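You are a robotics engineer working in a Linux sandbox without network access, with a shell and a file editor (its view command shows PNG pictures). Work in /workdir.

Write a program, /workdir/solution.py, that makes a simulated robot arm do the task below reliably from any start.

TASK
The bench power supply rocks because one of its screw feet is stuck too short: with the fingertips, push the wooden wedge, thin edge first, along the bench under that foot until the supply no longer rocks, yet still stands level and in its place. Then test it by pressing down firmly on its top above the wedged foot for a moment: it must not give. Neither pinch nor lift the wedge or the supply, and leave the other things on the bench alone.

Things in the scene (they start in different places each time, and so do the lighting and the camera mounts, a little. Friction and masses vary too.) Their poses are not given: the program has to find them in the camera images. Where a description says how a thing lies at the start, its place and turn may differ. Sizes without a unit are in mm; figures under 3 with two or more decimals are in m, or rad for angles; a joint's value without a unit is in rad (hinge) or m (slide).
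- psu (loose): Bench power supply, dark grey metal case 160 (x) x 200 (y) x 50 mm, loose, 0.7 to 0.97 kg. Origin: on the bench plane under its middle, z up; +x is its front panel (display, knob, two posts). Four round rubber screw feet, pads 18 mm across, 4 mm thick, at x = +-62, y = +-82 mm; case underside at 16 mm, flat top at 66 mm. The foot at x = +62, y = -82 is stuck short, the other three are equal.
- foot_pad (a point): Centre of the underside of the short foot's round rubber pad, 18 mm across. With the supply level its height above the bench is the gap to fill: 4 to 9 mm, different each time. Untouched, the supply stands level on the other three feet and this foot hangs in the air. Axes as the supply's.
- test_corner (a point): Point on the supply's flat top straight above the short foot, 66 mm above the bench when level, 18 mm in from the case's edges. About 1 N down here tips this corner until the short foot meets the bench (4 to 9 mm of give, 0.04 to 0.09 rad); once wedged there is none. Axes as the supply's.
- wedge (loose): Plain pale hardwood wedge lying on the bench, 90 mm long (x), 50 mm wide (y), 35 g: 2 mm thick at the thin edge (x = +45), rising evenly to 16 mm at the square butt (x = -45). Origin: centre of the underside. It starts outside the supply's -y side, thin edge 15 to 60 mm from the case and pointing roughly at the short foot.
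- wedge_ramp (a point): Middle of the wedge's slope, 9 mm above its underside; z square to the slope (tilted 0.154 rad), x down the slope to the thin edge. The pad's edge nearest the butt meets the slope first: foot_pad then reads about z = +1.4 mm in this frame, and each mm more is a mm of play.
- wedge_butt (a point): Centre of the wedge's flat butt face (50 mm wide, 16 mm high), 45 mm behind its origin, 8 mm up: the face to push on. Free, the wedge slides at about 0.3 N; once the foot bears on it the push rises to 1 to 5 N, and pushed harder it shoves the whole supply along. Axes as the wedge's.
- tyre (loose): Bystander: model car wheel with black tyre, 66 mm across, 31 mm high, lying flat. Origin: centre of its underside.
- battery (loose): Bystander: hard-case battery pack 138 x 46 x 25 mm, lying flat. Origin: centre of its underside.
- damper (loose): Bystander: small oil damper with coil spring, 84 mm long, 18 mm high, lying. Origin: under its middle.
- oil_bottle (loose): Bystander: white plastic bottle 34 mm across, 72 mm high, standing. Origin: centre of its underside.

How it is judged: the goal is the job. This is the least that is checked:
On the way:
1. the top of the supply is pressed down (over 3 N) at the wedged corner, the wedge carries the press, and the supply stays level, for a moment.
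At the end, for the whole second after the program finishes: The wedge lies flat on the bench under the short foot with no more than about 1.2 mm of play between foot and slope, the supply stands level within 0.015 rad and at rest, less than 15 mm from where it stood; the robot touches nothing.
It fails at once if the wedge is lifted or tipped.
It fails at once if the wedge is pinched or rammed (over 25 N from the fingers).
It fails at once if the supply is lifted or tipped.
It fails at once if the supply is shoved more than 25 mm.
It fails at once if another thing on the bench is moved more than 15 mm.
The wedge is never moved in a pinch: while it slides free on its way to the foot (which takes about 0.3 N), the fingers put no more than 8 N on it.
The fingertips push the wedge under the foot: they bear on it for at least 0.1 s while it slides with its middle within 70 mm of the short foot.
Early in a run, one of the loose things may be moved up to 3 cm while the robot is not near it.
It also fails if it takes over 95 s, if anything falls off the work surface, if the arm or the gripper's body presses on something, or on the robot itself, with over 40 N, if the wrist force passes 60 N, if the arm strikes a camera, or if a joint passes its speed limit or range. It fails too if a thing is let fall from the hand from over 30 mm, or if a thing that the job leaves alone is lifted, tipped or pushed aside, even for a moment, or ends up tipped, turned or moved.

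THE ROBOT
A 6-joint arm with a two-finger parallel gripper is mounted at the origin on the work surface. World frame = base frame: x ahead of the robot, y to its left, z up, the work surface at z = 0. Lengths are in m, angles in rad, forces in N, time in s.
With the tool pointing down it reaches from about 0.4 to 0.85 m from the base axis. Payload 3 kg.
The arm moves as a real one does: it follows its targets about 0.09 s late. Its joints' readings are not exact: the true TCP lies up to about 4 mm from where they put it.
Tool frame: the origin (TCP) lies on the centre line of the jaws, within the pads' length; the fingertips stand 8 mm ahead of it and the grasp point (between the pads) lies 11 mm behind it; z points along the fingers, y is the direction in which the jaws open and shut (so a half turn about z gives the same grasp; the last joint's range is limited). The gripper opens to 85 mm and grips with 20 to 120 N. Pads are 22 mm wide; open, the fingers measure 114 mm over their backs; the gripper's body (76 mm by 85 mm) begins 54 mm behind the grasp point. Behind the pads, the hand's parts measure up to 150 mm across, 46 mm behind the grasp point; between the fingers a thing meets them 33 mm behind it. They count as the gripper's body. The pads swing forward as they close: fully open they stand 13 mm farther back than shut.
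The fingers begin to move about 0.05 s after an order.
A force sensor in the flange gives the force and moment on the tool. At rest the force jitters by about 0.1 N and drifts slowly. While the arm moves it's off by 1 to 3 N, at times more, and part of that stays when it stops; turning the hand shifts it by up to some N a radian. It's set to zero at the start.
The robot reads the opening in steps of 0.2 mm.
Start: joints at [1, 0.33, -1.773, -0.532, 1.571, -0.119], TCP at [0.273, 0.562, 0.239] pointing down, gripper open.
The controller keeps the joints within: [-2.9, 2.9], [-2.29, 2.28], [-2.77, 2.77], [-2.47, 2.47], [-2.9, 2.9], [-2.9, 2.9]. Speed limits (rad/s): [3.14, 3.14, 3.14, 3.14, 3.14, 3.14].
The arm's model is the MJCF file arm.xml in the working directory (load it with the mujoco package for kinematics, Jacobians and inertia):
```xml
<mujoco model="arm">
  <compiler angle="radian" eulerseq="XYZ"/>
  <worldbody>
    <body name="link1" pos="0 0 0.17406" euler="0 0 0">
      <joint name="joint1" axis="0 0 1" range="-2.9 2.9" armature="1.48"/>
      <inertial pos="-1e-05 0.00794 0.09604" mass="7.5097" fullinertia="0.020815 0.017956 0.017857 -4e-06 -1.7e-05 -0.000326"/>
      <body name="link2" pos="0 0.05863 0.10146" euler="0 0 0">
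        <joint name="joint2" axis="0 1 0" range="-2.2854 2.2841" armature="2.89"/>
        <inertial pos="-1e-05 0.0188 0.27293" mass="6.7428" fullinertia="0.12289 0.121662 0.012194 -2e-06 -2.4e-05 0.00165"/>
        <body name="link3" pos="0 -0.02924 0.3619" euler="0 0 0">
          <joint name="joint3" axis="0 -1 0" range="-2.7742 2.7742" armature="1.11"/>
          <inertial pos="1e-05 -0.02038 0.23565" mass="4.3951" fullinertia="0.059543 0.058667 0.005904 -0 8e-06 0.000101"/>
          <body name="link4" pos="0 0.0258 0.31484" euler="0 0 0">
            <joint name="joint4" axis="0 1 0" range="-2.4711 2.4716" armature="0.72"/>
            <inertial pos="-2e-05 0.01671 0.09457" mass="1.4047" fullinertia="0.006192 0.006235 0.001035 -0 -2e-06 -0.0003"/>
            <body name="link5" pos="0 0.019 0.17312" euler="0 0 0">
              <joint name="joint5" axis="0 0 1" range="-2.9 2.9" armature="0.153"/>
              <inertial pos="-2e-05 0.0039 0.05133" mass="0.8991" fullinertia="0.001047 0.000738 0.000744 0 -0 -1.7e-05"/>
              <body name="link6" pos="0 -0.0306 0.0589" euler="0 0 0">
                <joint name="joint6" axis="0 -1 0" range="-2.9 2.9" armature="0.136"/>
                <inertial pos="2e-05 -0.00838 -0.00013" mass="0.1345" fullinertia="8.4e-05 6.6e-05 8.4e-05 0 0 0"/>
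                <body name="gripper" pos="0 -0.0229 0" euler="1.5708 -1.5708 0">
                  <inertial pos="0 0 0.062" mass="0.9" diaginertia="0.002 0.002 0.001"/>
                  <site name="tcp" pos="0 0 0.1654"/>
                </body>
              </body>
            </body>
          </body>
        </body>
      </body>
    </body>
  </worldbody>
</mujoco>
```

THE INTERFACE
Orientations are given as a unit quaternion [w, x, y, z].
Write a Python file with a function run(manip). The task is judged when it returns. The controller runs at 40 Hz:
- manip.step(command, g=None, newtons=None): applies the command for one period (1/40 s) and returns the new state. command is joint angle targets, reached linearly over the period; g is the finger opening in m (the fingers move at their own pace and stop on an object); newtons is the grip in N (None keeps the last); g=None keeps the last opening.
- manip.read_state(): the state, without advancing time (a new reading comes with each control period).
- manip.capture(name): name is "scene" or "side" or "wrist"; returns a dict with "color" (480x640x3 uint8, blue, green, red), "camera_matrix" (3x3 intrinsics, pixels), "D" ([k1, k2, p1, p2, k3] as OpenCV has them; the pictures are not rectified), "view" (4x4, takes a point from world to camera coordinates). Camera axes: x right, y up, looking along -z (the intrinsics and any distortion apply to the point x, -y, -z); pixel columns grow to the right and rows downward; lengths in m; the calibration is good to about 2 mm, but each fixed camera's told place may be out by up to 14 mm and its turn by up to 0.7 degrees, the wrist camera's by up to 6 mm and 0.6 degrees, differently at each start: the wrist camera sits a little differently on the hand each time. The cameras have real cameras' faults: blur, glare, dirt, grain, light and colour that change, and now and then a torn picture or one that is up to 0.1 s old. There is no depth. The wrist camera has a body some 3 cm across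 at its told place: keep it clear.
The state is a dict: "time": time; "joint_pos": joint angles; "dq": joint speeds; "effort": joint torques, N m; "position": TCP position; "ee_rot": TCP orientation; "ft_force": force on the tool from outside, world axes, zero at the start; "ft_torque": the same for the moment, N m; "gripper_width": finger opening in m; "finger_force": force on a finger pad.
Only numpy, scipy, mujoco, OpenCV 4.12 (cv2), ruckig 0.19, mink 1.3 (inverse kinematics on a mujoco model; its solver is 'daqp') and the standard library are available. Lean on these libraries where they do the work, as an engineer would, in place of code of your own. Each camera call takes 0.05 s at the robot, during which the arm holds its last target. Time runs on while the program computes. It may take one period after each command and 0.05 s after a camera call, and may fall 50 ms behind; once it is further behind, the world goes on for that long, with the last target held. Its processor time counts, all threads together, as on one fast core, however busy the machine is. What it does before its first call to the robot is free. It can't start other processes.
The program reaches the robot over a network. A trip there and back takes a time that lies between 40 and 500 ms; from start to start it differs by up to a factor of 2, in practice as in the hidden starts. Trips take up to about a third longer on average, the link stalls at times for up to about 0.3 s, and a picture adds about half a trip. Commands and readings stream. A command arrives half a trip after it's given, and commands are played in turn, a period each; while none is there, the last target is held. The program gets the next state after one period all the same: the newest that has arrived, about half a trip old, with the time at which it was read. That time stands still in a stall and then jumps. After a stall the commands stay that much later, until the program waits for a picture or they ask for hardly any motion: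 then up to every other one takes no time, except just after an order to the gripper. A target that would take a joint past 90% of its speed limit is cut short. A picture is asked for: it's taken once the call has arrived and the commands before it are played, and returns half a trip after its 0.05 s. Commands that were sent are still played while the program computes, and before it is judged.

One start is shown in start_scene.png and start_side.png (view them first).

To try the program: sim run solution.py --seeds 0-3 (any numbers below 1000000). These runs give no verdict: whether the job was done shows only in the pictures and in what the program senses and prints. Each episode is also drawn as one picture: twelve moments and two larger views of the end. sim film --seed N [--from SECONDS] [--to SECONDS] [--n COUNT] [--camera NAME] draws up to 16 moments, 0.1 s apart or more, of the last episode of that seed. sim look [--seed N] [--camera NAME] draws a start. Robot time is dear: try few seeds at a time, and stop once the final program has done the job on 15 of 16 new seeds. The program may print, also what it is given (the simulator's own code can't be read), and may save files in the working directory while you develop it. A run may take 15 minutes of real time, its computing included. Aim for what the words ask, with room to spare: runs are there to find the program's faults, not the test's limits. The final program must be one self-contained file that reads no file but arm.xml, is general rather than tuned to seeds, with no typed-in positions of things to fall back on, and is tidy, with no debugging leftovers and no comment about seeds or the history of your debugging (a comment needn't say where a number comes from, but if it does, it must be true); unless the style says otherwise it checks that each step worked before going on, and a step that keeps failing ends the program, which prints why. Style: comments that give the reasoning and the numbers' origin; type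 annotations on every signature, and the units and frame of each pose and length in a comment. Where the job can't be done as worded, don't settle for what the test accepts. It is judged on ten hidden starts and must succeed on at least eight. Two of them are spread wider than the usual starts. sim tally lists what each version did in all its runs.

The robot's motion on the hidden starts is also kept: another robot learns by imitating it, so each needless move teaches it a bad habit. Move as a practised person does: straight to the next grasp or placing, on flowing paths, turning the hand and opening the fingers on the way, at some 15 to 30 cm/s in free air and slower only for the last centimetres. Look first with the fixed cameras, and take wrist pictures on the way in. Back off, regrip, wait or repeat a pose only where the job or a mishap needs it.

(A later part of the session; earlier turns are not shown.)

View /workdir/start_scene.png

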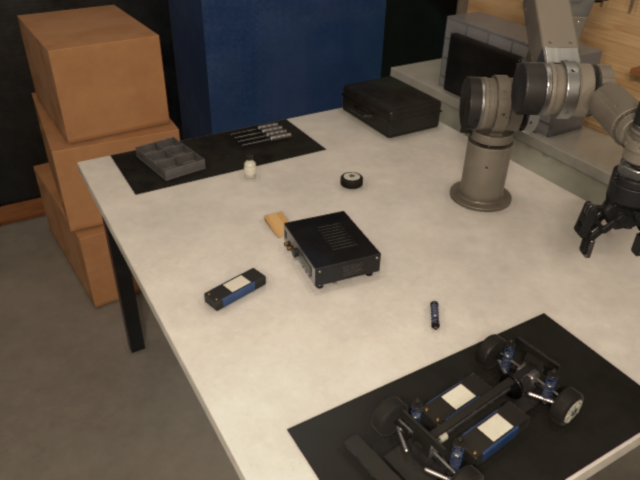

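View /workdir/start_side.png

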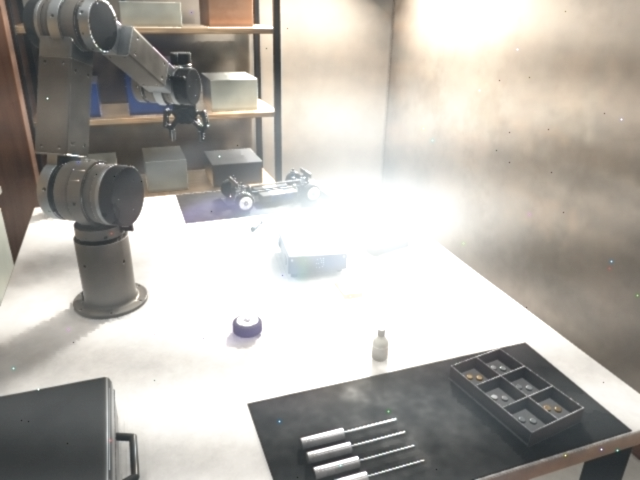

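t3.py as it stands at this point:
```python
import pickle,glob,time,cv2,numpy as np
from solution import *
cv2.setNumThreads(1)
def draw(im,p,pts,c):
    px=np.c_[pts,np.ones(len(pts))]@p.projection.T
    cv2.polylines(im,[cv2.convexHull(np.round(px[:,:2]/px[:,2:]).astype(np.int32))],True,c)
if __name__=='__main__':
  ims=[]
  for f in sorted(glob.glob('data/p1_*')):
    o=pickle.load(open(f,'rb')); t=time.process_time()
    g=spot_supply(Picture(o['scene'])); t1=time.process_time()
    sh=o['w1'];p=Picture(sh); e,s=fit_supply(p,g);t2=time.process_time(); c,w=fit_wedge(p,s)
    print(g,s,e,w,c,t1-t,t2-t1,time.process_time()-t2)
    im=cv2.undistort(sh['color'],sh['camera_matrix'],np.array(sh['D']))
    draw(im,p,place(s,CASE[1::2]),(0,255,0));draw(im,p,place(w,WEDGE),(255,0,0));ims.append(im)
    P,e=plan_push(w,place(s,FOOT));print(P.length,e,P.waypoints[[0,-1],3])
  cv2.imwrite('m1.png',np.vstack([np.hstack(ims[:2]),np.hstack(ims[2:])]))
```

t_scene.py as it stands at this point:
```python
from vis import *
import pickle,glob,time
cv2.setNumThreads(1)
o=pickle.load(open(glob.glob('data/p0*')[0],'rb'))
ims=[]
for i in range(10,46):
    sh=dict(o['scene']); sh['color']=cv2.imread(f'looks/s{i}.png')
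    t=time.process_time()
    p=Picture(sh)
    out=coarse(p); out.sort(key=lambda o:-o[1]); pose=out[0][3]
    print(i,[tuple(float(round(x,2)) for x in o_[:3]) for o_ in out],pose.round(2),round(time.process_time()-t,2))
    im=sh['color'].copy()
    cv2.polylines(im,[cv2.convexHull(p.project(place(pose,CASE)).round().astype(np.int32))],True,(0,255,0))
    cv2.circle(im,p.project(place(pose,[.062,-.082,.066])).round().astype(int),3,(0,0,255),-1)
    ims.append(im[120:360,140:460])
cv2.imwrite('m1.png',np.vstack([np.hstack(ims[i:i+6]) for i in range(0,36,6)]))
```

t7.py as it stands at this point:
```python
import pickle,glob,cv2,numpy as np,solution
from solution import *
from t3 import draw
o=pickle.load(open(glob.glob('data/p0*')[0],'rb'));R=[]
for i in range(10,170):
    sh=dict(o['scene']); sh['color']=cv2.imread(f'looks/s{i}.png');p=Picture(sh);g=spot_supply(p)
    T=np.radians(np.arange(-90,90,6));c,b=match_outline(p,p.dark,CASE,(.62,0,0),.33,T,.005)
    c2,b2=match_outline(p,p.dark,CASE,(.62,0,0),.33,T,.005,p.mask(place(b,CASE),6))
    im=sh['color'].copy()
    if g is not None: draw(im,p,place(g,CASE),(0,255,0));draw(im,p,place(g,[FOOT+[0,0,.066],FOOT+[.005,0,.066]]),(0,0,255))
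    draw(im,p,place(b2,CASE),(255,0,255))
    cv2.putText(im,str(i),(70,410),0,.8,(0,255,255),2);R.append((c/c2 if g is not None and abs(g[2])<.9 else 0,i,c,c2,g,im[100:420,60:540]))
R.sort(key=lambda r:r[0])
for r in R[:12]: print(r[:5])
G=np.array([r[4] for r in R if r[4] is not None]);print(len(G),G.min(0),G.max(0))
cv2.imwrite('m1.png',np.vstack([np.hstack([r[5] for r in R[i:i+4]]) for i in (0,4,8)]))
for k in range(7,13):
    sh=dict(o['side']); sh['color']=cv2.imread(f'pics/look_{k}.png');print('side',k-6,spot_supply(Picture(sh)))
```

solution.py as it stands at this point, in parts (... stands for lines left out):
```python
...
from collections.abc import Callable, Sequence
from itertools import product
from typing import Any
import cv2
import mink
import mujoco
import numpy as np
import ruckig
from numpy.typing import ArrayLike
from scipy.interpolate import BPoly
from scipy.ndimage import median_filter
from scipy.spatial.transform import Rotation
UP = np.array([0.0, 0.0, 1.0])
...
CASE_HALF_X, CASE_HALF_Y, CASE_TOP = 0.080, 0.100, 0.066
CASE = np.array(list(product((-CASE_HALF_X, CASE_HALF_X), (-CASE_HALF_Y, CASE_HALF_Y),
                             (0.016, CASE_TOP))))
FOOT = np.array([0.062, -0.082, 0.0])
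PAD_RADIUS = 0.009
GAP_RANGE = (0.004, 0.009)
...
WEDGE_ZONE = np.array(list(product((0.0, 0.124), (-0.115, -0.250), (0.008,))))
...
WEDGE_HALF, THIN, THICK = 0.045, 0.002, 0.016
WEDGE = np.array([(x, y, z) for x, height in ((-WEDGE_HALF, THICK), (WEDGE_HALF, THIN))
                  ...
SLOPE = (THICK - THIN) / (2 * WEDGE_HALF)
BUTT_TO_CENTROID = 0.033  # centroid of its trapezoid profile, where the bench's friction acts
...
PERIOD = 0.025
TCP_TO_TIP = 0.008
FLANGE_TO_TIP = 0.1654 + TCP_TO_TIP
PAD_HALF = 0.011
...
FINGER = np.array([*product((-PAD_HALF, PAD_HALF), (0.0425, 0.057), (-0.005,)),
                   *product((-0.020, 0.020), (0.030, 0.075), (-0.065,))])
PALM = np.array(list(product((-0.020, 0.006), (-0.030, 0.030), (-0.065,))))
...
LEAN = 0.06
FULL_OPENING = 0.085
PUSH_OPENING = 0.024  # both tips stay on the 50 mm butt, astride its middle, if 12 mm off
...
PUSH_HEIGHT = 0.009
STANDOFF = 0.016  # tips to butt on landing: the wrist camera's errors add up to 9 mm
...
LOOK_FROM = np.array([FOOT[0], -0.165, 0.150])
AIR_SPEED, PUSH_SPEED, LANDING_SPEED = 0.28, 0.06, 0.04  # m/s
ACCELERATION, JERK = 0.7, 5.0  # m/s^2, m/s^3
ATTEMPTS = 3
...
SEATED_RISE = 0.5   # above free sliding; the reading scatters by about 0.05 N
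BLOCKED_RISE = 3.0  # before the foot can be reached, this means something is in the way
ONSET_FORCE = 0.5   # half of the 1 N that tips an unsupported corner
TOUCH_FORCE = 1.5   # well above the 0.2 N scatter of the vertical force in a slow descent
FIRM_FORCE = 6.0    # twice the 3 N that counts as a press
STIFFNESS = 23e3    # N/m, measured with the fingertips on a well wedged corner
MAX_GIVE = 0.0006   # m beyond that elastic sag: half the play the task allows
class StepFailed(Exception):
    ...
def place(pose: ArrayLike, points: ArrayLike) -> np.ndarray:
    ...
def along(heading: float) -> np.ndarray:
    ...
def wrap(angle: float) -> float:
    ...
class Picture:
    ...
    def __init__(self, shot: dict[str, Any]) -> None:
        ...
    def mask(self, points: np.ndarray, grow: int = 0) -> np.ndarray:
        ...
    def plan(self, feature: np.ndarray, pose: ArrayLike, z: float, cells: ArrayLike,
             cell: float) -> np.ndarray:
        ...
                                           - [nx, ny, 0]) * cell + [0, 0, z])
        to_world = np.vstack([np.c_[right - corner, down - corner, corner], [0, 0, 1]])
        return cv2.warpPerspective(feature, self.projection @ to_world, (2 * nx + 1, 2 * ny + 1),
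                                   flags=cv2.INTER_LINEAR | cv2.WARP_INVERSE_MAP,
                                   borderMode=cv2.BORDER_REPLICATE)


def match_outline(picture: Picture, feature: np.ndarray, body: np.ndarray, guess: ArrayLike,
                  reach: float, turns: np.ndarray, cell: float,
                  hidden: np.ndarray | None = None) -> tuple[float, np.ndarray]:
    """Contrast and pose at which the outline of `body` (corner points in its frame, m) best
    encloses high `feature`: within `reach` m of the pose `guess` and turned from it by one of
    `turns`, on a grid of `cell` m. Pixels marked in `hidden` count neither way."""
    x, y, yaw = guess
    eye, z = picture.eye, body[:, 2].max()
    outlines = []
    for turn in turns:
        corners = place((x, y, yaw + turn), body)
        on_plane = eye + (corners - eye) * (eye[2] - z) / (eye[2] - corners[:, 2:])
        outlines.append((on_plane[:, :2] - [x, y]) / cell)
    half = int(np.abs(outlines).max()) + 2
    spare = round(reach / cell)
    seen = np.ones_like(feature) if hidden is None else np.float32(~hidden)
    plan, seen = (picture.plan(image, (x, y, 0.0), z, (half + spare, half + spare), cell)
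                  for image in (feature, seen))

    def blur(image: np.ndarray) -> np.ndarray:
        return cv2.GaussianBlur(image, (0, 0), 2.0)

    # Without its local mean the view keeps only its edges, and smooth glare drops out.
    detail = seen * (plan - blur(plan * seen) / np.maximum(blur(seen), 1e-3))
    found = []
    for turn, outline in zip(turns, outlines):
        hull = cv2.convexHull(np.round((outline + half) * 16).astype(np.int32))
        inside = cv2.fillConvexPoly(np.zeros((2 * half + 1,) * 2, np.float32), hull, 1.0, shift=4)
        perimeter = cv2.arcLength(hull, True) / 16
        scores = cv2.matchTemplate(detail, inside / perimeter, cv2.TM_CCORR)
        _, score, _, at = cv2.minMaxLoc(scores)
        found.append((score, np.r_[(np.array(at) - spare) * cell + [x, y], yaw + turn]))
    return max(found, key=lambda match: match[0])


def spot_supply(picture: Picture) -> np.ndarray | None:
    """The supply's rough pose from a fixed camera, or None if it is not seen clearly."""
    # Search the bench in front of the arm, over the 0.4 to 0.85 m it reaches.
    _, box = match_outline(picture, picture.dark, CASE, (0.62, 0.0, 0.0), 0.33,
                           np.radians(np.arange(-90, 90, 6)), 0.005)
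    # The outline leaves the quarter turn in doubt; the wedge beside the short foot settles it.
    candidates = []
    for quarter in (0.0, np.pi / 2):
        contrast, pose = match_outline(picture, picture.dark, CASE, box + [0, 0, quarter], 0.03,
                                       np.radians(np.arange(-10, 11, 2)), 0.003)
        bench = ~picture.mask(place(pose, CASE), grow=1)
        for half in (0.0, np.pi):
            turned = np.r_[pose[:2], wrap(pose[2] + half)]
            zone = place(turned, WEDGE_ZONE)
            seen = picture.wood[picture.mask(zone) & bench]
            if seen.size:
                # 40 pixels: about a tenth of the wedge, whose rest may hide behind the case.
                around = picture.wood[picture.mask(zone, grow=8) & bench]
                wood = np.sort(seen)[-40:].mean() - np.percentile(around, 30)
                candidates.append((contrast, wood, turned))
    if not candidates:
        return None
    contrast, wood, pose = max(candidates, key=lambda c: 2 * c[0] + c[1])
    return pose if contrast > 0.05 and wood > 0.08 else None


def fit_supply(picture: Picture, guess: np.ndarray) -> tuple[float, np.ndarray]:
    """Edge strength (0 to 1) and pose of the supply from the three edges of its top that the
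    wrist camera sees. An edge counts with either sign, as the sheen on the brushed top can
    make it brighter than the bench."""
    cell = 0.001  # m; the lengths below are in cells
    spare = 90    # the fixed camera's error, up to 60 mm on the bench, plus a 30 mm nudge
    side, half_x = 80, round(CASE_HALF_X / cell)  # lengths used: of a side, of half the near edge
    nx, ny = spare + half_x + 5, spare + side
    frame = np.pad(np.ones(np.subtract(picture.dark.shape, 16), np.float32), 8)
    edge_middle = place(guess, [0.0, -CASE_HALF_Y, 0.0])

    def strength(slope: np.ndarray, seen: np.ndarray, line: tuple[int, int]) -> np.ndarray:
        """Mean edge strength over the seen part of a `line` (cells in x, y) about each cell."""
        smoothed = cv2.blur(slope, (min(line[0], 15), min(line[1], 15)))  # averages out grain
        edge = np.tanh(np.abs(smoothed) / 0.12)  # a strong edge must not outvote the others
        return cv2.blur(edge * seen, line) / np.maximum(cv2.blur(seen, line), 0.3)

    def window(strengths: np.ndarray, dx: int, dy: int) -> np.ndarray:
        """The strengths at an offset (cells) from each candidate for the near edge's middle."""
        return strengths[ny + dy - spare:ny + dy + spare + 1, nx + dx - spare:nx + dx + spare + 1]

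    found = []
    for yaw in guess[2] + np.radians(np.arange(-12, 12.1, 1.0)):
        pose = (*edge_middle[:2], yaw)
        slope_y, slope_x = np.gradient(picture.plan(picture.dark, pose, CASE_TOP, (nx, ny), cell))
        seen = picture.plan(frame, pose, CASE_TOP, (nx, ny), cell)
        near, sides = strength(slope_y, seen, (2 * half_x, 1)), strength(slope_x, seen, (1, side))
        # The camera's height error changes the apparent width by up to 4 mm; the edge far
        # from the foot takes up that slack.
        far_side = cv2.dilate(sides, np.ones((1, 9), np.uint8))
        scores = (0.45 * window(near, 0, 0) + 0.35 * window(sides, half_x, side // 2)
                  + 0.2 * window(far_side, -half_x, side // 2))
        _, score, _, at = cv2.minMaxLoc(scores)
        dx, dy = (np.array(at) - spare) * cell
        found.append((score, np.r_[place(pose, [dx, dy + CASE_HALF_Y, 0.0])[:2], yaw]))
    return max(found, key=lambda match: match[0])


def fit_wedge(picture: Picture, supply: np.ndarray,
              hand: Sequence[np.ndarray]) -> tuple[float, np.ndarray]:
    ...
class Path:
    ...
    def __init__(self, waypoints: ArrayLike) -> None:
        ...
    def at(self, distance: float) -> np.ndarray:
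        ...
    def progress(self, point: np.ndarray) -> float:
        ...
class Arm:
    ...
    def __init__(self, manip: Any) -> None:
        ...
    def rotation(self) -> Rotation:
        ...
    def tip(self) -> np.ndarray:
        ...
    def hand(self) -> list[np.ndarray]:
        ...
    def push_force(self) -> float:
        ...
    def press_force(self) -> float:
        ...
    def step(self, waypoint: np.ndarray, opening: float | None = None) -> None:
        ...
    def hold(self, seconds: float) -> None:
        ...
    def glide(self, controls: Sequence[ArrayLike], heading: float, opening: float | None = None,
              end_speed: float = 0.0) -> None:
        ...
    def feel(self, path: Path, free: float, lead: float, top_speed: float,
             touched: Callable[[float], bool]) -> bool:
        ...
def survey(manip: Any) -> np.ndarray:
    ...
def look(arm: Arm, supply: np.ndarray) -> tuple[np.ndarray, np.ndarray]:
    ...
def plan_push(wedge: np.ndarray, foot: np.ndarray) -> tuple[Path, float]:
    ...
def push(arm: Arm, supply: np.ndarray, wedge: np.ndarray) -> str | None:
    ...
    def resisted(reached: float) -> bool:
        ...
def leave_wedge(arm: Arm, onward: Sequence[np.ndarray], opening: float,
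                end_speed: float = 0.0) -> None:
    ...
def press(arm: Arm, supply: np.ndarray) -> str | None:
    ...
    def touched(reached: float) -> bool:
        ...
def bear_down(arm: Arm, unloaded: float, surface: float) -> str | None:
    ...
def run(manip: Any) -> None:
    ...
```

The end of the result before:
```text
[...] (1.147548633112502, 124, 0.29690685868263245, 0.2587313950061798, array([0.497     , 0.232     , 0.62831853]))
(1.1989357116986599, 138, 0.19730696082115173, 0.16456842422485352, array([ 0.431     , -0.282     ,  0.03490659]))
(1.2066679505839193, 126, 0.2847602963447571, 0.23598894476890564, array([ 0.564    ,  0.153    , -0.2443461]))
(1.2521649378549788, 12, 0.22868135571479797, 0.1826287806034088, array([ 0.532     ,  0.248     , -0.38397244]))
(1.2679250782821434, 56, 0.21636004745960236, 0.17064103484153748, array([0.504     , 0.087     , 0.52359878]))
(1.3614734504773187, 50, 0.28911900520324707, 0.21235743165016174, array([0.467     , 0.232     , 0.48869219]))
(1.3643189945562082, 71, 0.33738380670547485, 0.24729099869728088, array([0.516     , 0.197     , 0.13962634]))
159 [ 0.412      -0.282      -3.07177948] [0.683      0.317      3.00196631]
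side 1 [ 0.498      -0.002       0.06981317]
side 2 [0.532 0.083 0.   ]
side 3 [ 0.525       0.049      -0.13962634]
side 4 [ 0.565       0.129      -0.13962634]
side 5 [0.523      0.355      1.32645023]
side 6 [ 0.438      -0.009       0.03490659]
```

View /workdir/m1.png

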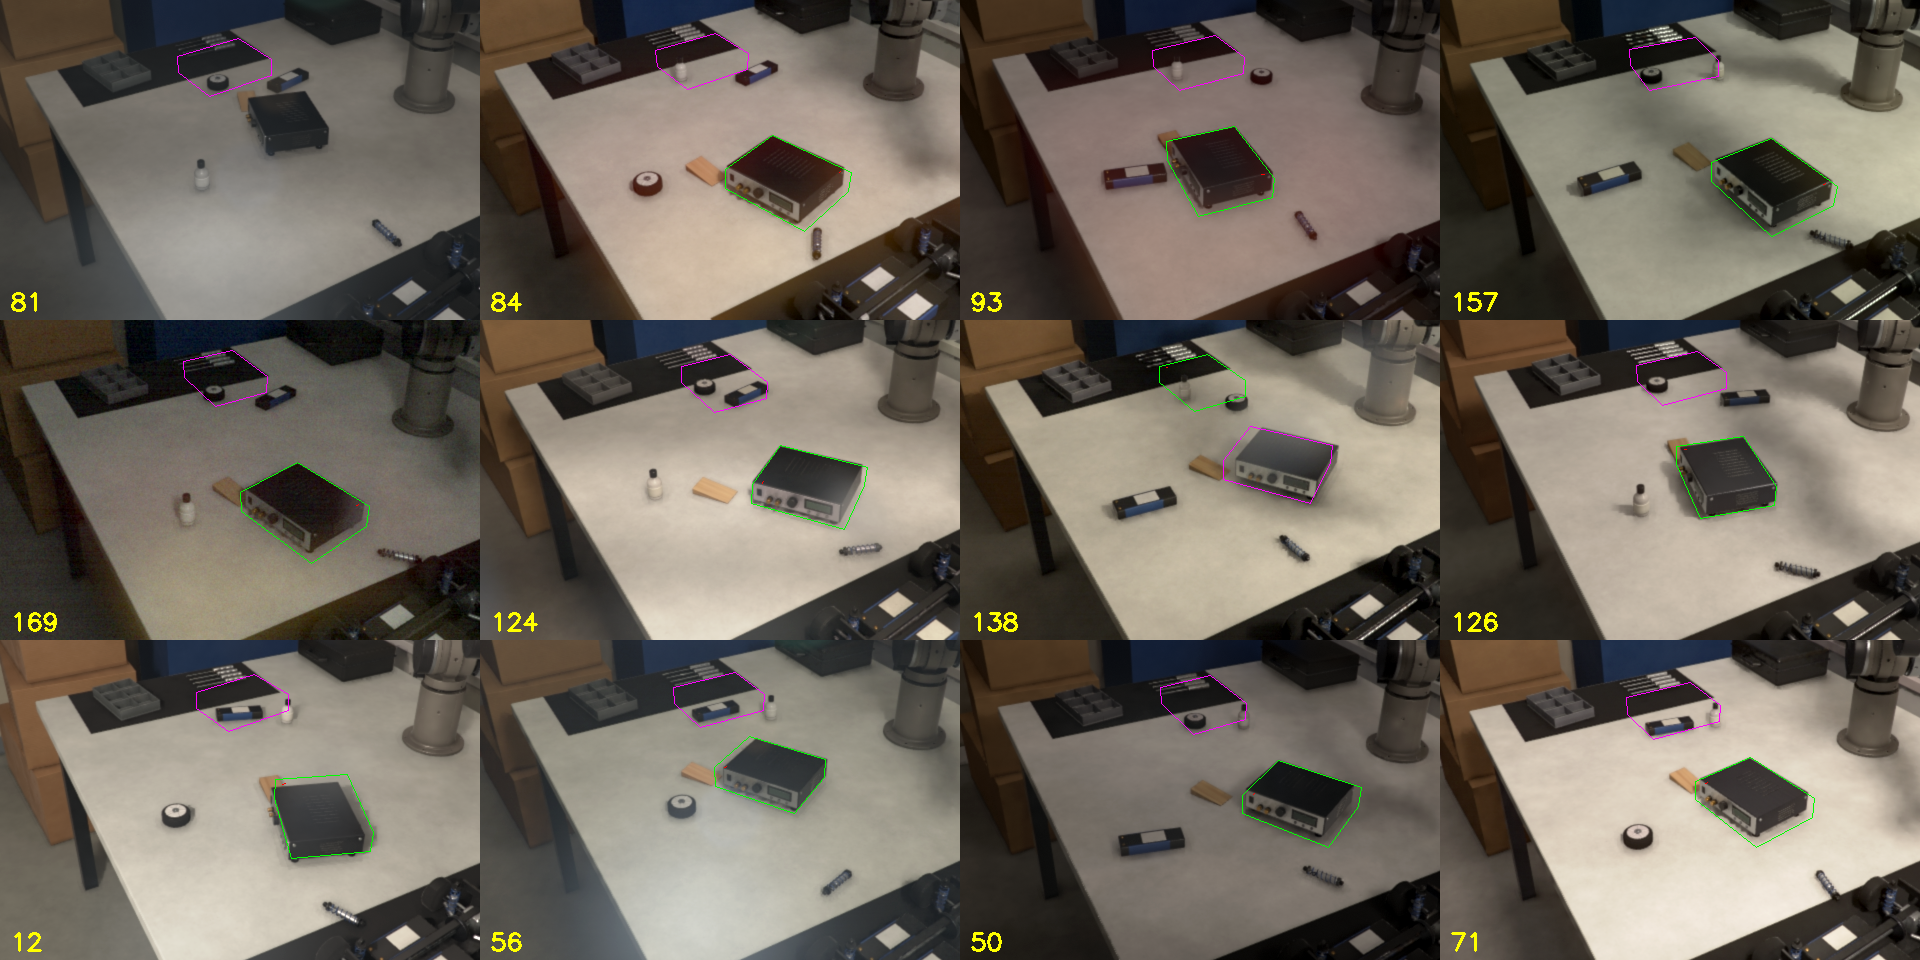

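```bash
cd /workdir; cat > t8.py <<'E'
import pickle,glob,cv2,numpy as np
src=open('solution.py').read()
o=pickle.load(open(glob.glob('data/p0*')[0],'rb'))
import solution
P=[]
for i in range(10,170):
    sh=dict(o['scene']); sh['color']=cv2.imread(f'looks/s{i}.png');P.append(solution.Picture(sh))
T=np.radians(np.arange(-90,90,6))
for clip,cell in[(9,.005),(9,.01),(.15,.005),(.08,.005),(.15,.008),(.15,.012),(.25,.012),(.08,.008)]:
    ns={};exec(src.replace("    found = []\n    for turn, outline",f"    detail=np.clip(detail,-{clip},{clip})\n    found = []\n    for turn, outline"),ns)
    r=[]
    for p in P:
        c,b=ns['match_outline'](p,p.dark,solution.CASE,(.62,0,0),.33,T,cell)
        c2,b2=ns['match_outline'](p,p.dark,solution.CASE,(.62,0,0),.33,T,cell,p.mask(solution.place(b,solution.CASE),6))
        r.append(c/c2 if -.1<b[1]<.33 and .35<b[0]<.75 else c2/c)
    print(clip,cell,np.sort(r)[:6].round(2),np.argsort(r)[:6]+10,np.median(r).round(2))
E
python t8.py
```

```text
9 0.005 [0.83 1.15 1.21 1.25 1.27 1.36] [138 124 126  12  56  50] 1.98
9 0.01 [1.03 1.16 1.17 1.25 1.28 1.3 ] [138 124  79  71 129 126] 2.0
0.15 0.005 [1.04 1.16 1.19 1.27 1.28 1.3 ] [138  94 148 159  22  82] 2.02
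0.08 0.005 [0.92 1.07 1.09 1.14 1.2  1.21] [148  94 159  82 138  22] 1.96
0.15 0.008 [0.99 1.14 1.14 1.18 1.22 1.29] [148  82 159  94  73 138] 2.1
0.15 0.012 [0.7  0.89 0.97 0.97 0.98 1.01] [148  82  94  73 159 101] 1.85
0.25 0.012 [0.97 1.02 1.12 1.16 1.17 1.18] [148  73 159  94  82 161] 2.02
0.08 0.008 [0.74 0.94 0.96 0.97 0.98 1.06] [148  82 159  94  55 111] 2.0
```

```bash
cd /workdir; python - <<'E'
s=open('solution.py').read()
a=s.index("def spot_supply");b=s.index("def fit_supply")
s=s[:a]+'''def wood_beside(picture: Picture, supply: np.ndarray) -> float:
    """How much more wood-coloured than the bench the wedge's place is, for a supply's pose."""
    zone, free = place(supply, WEDGE_ZONE), ~picture.mask(place(supply, CASE))
    around = picture.mask(zone, grow=12) & free
    if not around.any():
        return 0.0
    # Bloom tints dark things red, so only pixels at least 0.55 as bright as the bench count.
    around &= picture.dark < np.percentile(picture.dark[around], 25) - np.log(0.55)
    woods = np.sort(picture.wood[around & picture.mask(zone)])
    # The best 30 pixels are a small part of the wedge, whose rest may hide behind the case.
    return woods[-30:].mean() - np.median(picture.wood[around]) if woods.size else 0.0


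def spot_supply(picture: Picture) -> np.ndarray | None:
    """The supply's rough pose from a fixed camera, or None if it is not seen clearly."""
    # Under glare a mat's corner can match the outline best, and the outline leaves the quarter
    # turn in doubt. So two places are tried each way round, and the wedge settles it.
    candidates = []
    tried = np.zeros(picture.dark.shape, bool)
    for _ in range(2):
        # Search all round the middle of the 0.4 to 0.85 m that the arm reaches ahead.
        _, box = match_outline(picture, picture.dark, CASE, (0.62, 0.0, 0.0), 0.33,
                               np.radians(np.arange(-90, 90, 6)), 0.006, tried)
        tried |= picture.mask(place(box, CASE), grow=6)
        for quarter in (0.0, np.pi / 2):
            contrast, pose = match_outline(picture, picture.dark, CASE, box + [0, 0, quarter],
                                           0.03, np.radians(np.arange(-10, 11, 2)), 0.003)
            for half in (0.0, np.pi):
                turned = np.r_[pose[:2], wrap(pose[2] + half)]
                candidates.append((contrast, wood_beside(picture, turned), turned))
    contrast, wood, pose = max(candidates, key=lambda c: 1.5 * c[0] + c[1])
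    return pose if contrast > 0.05 and wood > 0.08 else None


'''+s[b:]
open('solution.py','w').write(s)
E
cat > t9.py <<'E'
import pickle,glob,cv2,numpy as np,sys
src=open('solution.py').read().replace("    contrast, wood, pose = max(candidates","    C[:]=candidates\n    contrast, wood, pose = max(candidates")
C=[];exec(src)
from t3 import draw
o=pickle.load(open(glob.glob('data/p0*')[0],'rb'));R=[]
for i in range(int(sys.argv[1]),int(sys.argv[2])):
    sh=dict(o['scene']); sh['color']=cv2.imread(f'looks/s{i}.png');p=Picture(sh);g=spot_supply(p)
    S=sorted(C,key=lambda c:-1.5*c[0]-c[1]);m=1.5*(S[0][0]-S[1][0])+S[0][1]-S[1][1]
    im=sh['color'].copy()
    for c,col in((S[1],(255,0,255)),(S[0],(0,255,0))): draw(im,p,place(c[2],CASE),col);draw(im,p,place(c[2],WEDGE_ZONE),col)
    cv2.putText(im,str(i),(70,410),0,.8,(0,255,255),2);R.append((round(m if g is not None and abs(g[2])<.9 and g[1]>-.1 else -1,2),i,np.round([S[0][:2],S[1][:2]],2).tolist(),g,im[100:420,60:540]))
R.sort(key=lambda r:r[0])
for r in R[:12]: print(r[:4])
print(np.sort([r[2][0] for r in R],0)[:5])
cv2.imwrite('m1.png',np.vstack([np.hstack([r[4] for r in R[i:i+4]]) for i in (0,4,8)]))
for k in range(7,13):
    sh=dict(o['side']); sh['color']=cv2.imread(f'pics/look_{k}.png');print('side',k-6,spot_supply(Picture(sh)))
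E
python t9.py 10 170
```

View /workdir/m1.png

```text
(-1, 22, [[0.11, 0.58], [0.21, 0.35]], array([ 0.437, -0.354,  0.   ]))
(np.float32(0.12), 130, [[0.16, 0.23], [0.08, 0.23]], array([ 0.653     ,  0.006     , -0.34906585]))
(np.float32(0.14), 29, [[0.12, 0.21], [0.08, 0.12]], array([0.47      , 0.183     , 0.10471976]))
(np.float32(0.16), 59, [[0.19, 0.28], [0.09, 0.28]], array([ 0.662     ,  0.03      , -0.41887902]))
(np.float32(0.16), 88, [[0.18, 0.18], [0.18, 0.02]], array([0.479    , 0.222    , 0.2443461]))
(np.float32(0.17), 148, [[0.29, 0.39], [0.13, 0.46]], array([ 0.641     ,  0.261     , -0.13962634]))
(np.float32(0.19), 152, [[0.24, 0.41], [0.24, 0.22]], array([ 0.548     ,  0.171     , -0.13962634]))
(np.float32(0.2), 11, [[0.28, 0.4], [0.15, 0.39]], array([ 0.53      ,  0.054     , -0.62831853]))
(np.float32(0.2), 21, [[0.14, 0.24], [0.14, 0.03]], array([ 0.581     ,  0.105     , -0.20943951]))
(np.float32(0.2), 169, [[0.23, 0.33], [0.23, 0.13]], array([0.593     , 0.273     , 0.17453293]))
(np.float32(0.21), 75, [[0.22, 0.3], [0.08, 0.29]], array([ 0.617     ,  0.003     , -0.27925268]))
(np.float32(0.21), 110, [[0.24, 0.42], [0.12, 0.39]], array([0.5       , 0.027     , 0.06981317]))
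[[0.11 0.18]
 [0.12 0.21]
 [0.14 0.23]
 [0.14 0.24]
 [0.15 0.24]]
side 1 [ 0.497      -0.003       0.06981317]
side 2 [0.53  0.078 0.   ]
side 3 [ 0.524       0.045      -0.13962634]
side 4 [ 0.566       0.129      -0.13962634]
side 5 [ 0.284       0.36       -1.53588974]
side 6 [ 0.437      -0.009       0.03490659]
```

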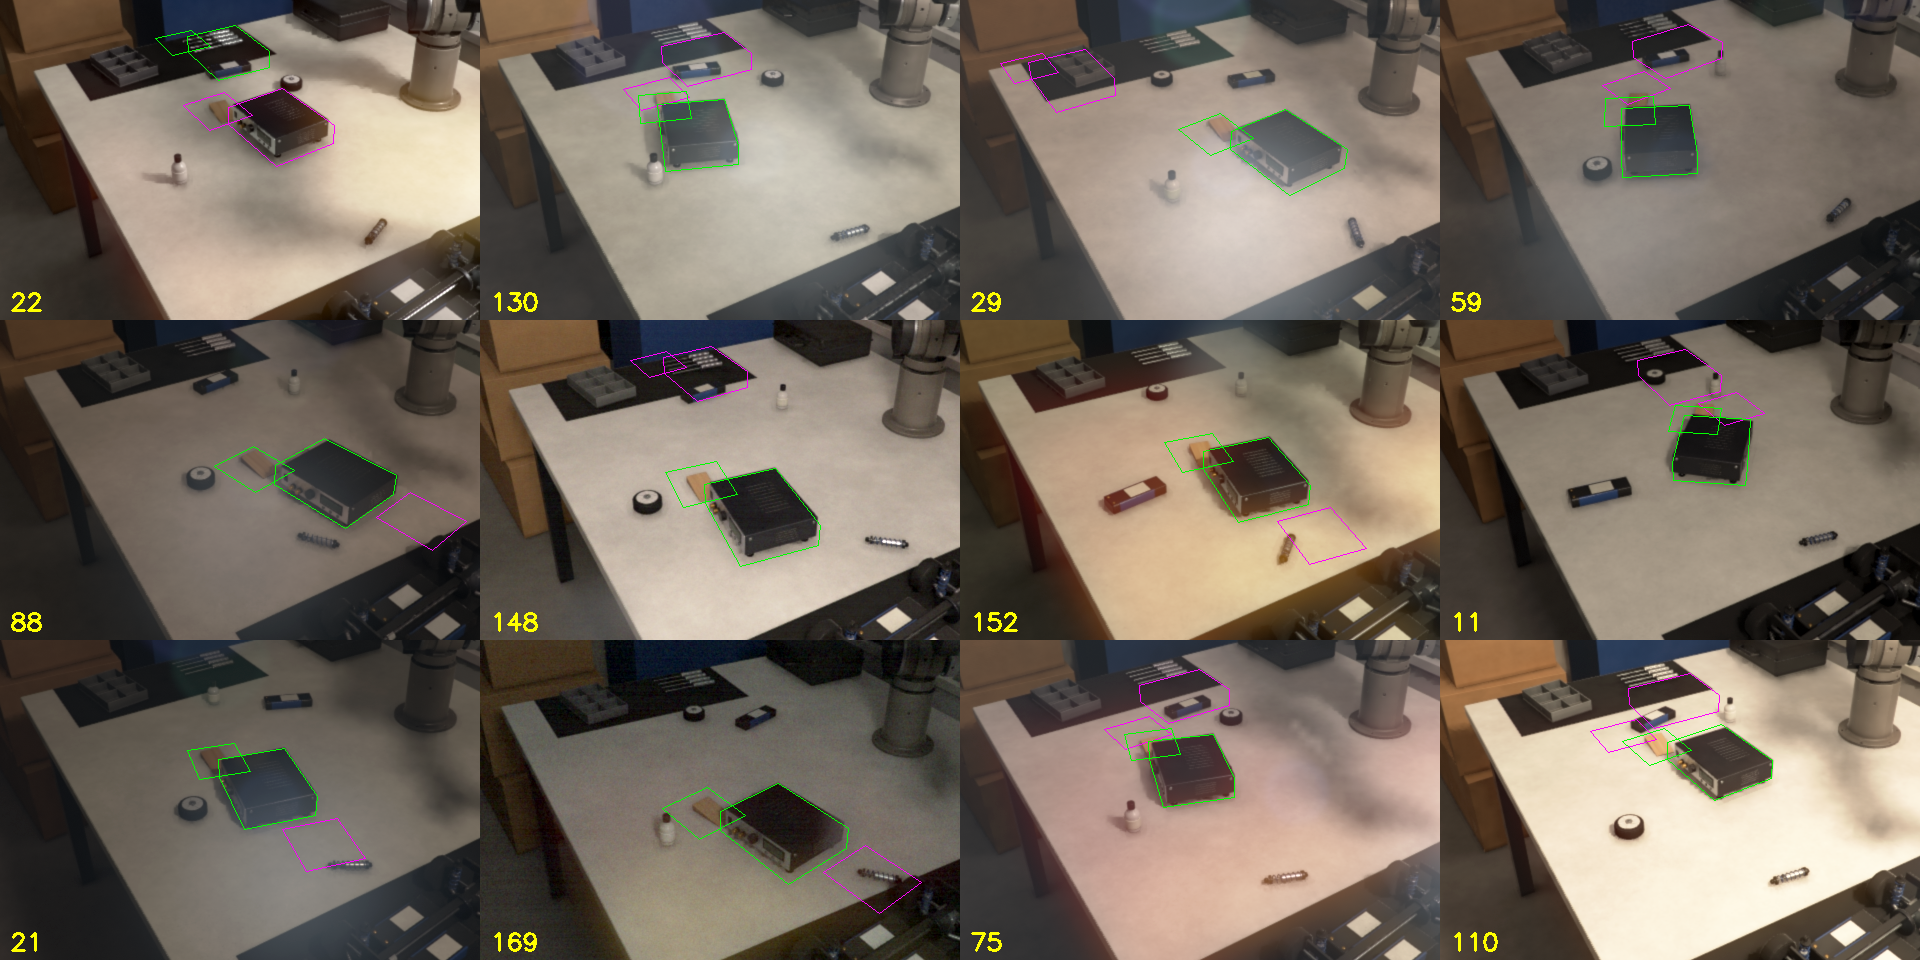

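```bash
cd /workdir; python - <<'E'
s=open('solution.py').read()
def rep(a,b):
    global s
    assert s.count(a)==1,a
    s=s.replace(a,b)
rep('''    # Bloom tints dark things red, so only pixels at least 0.55 as bright as the bench count.
    around &= picture.dark < np.percentile(picture.dark[around], 25) - np.log(0.55)
''','''    # Bloom tints dark things red, so only pixels at least 0.55 as bright as the bench count.
    # The bench is the bright part of the surroundings, and no darker than the picture's median.
    bench = min(np.percentile(picture.dark[around], 25), np.median(picture.dark[::4, ::4]))
    around &= picture.dark < bench - np.log(0.55)
''')
rep("    contrast, wood, pose = max(candidates, key=lambda c: 1.5 * c[0] + c[1])\n","    # A wedge measured 0.2 to 0.5 and a case 0.1 to 0.4; wood beyond 0.35 is no better proof.\n    contrast, wood, pose = max(candidates, key=lambda c: 1.5 * c[0] + min(c[1], 0.35))\n")
open('solution.py','w').write(s)
E
sed -i 's/-1.5\*c\[0\]-c\[1\]/-1.5*c[0]-min(c[1],.35)/; s/+S\[0\]\[1\]-S\[1\]\[1\]/+min(S[0][1],.35)-min(S[1][1],.35)/' t9.py
python t9.py 10 170 | head -8
for s in $(seq 170 269); do f=$(sim look --seed $s | awk '{print $2}'); mv $f looks/s$s.png; done; python t9.py 170 270
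```

View /workdir/m1.png

```text
(np.float32(0.1), 94, [[0.26, 0.25], [0.13, 0.38]], array([0.596     , 0.243     , 0.10471976]))
(0.12, 46, [[0.26, 0.43], [0.18, 0.5]], array([0.578     , 0.186     , 0.27925268]))
(0.12, 78, [[0.21, 0.38], [0.13, 0.41]], array([0.458     , 0.204     , 0.48869219]))
(np.float32(0.12), 130, [[0.16, 0.23], [0.08, 0.23]], array([ 0.653     ,  0.006     , -0.34906585]))
(np.float32(0.13), 152, [[0.24, 0.41], [0.24, 0.22]], array([ 0.548     ,  0.171     , -0.13962634]))
(np.float32(0.14), 29, [[0.12, 0.21], [0.08, 0.12]], array([0.47      , 0.183     , 0.10471976]))
(0.15, 22, [[0.21, 0.35], [0.11, 0.42]], array([0.509     , 0.048     , 0.06981317]))
(np.float32(0.16), 59, [[0.19, 0.28], [0.09, 0.28]], array([ 0.662     ,  0.03      , -0.41887902]))
(np.float32(0.09), 269, [[0.19, 0.3], [0.1, 0.37]], array([0.518     , 0.153     , 0.38397244]))
(0.1, 255, [[0.18, 0.38], [0.11, 0.59]], array([ 0.485     ,  0.12      , -0.27925268]))
(np.float32(0.11), 203, [[0.12, 0.12], [0.12, 0.01]], array([ 0.647     ,  0.141     , -0.13962634]))
(0.12, 212, [[0.3, 0.46], [0.22, 0.45]], array([0.521    , 0.096    , 0.2443461]))
(0.14, 237, [[0.21, 0.38], [0.12, 0.38]], array([0.473     , 0.018     , 0.27925268]))
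(np.float32(0.15), 186, [[0.22, 0.33], [0.11, 0.49]], array([0.506     , 0.279     , 0.10471976]))
(np.float32(0.16), 215, [[0.19, 0.34], [0.09, 0.32]], array([0.506     , 0.012     , 0.27925268]))
(np.float32(0.19), 189, [[0.25, 0.34], [0.12, 0.59]], array([0.491     , 0.207     , 0.73303829]))
(0.19, 224, [[0.29, 0.39], [0.16, 0.47]], array([ 0.566     ,  0.168     , -0.31415927]))
(np.float32(0.2), 202, [[0.17, 0.27], [0.04, 0.25]], array([ 0.626    ,  0.015    , -0.2443461]))
(np.float32(0.2), 223, [[0.21, 0.21], [0.21, 0.01]], array([0.527     , 0.027     , 0.10471976]))
(np.float32(0.21), 172, [[0.17, 0.26], [0.17, 0.05]], array([ 0.5       ,  0.273     , -0.10471976]))
[[0.12 0.12]
 [0.13 0.21]
 [0.14 0.25]
 [0.15 0.26]
 [0.15 0.26]]
side 1 [ 0.497      -0.003       0.06981317]
side 2 [0.53  0.078 0.   ]
side 3 [ 0.524       0.045      -0.13962634]
side 4 [ 0.566       0.129      -0.13962634]
side 5 [ 0.284       0.36       -1.53588974]
side 6 [ 0.437      -0.009       0.03490659]
```

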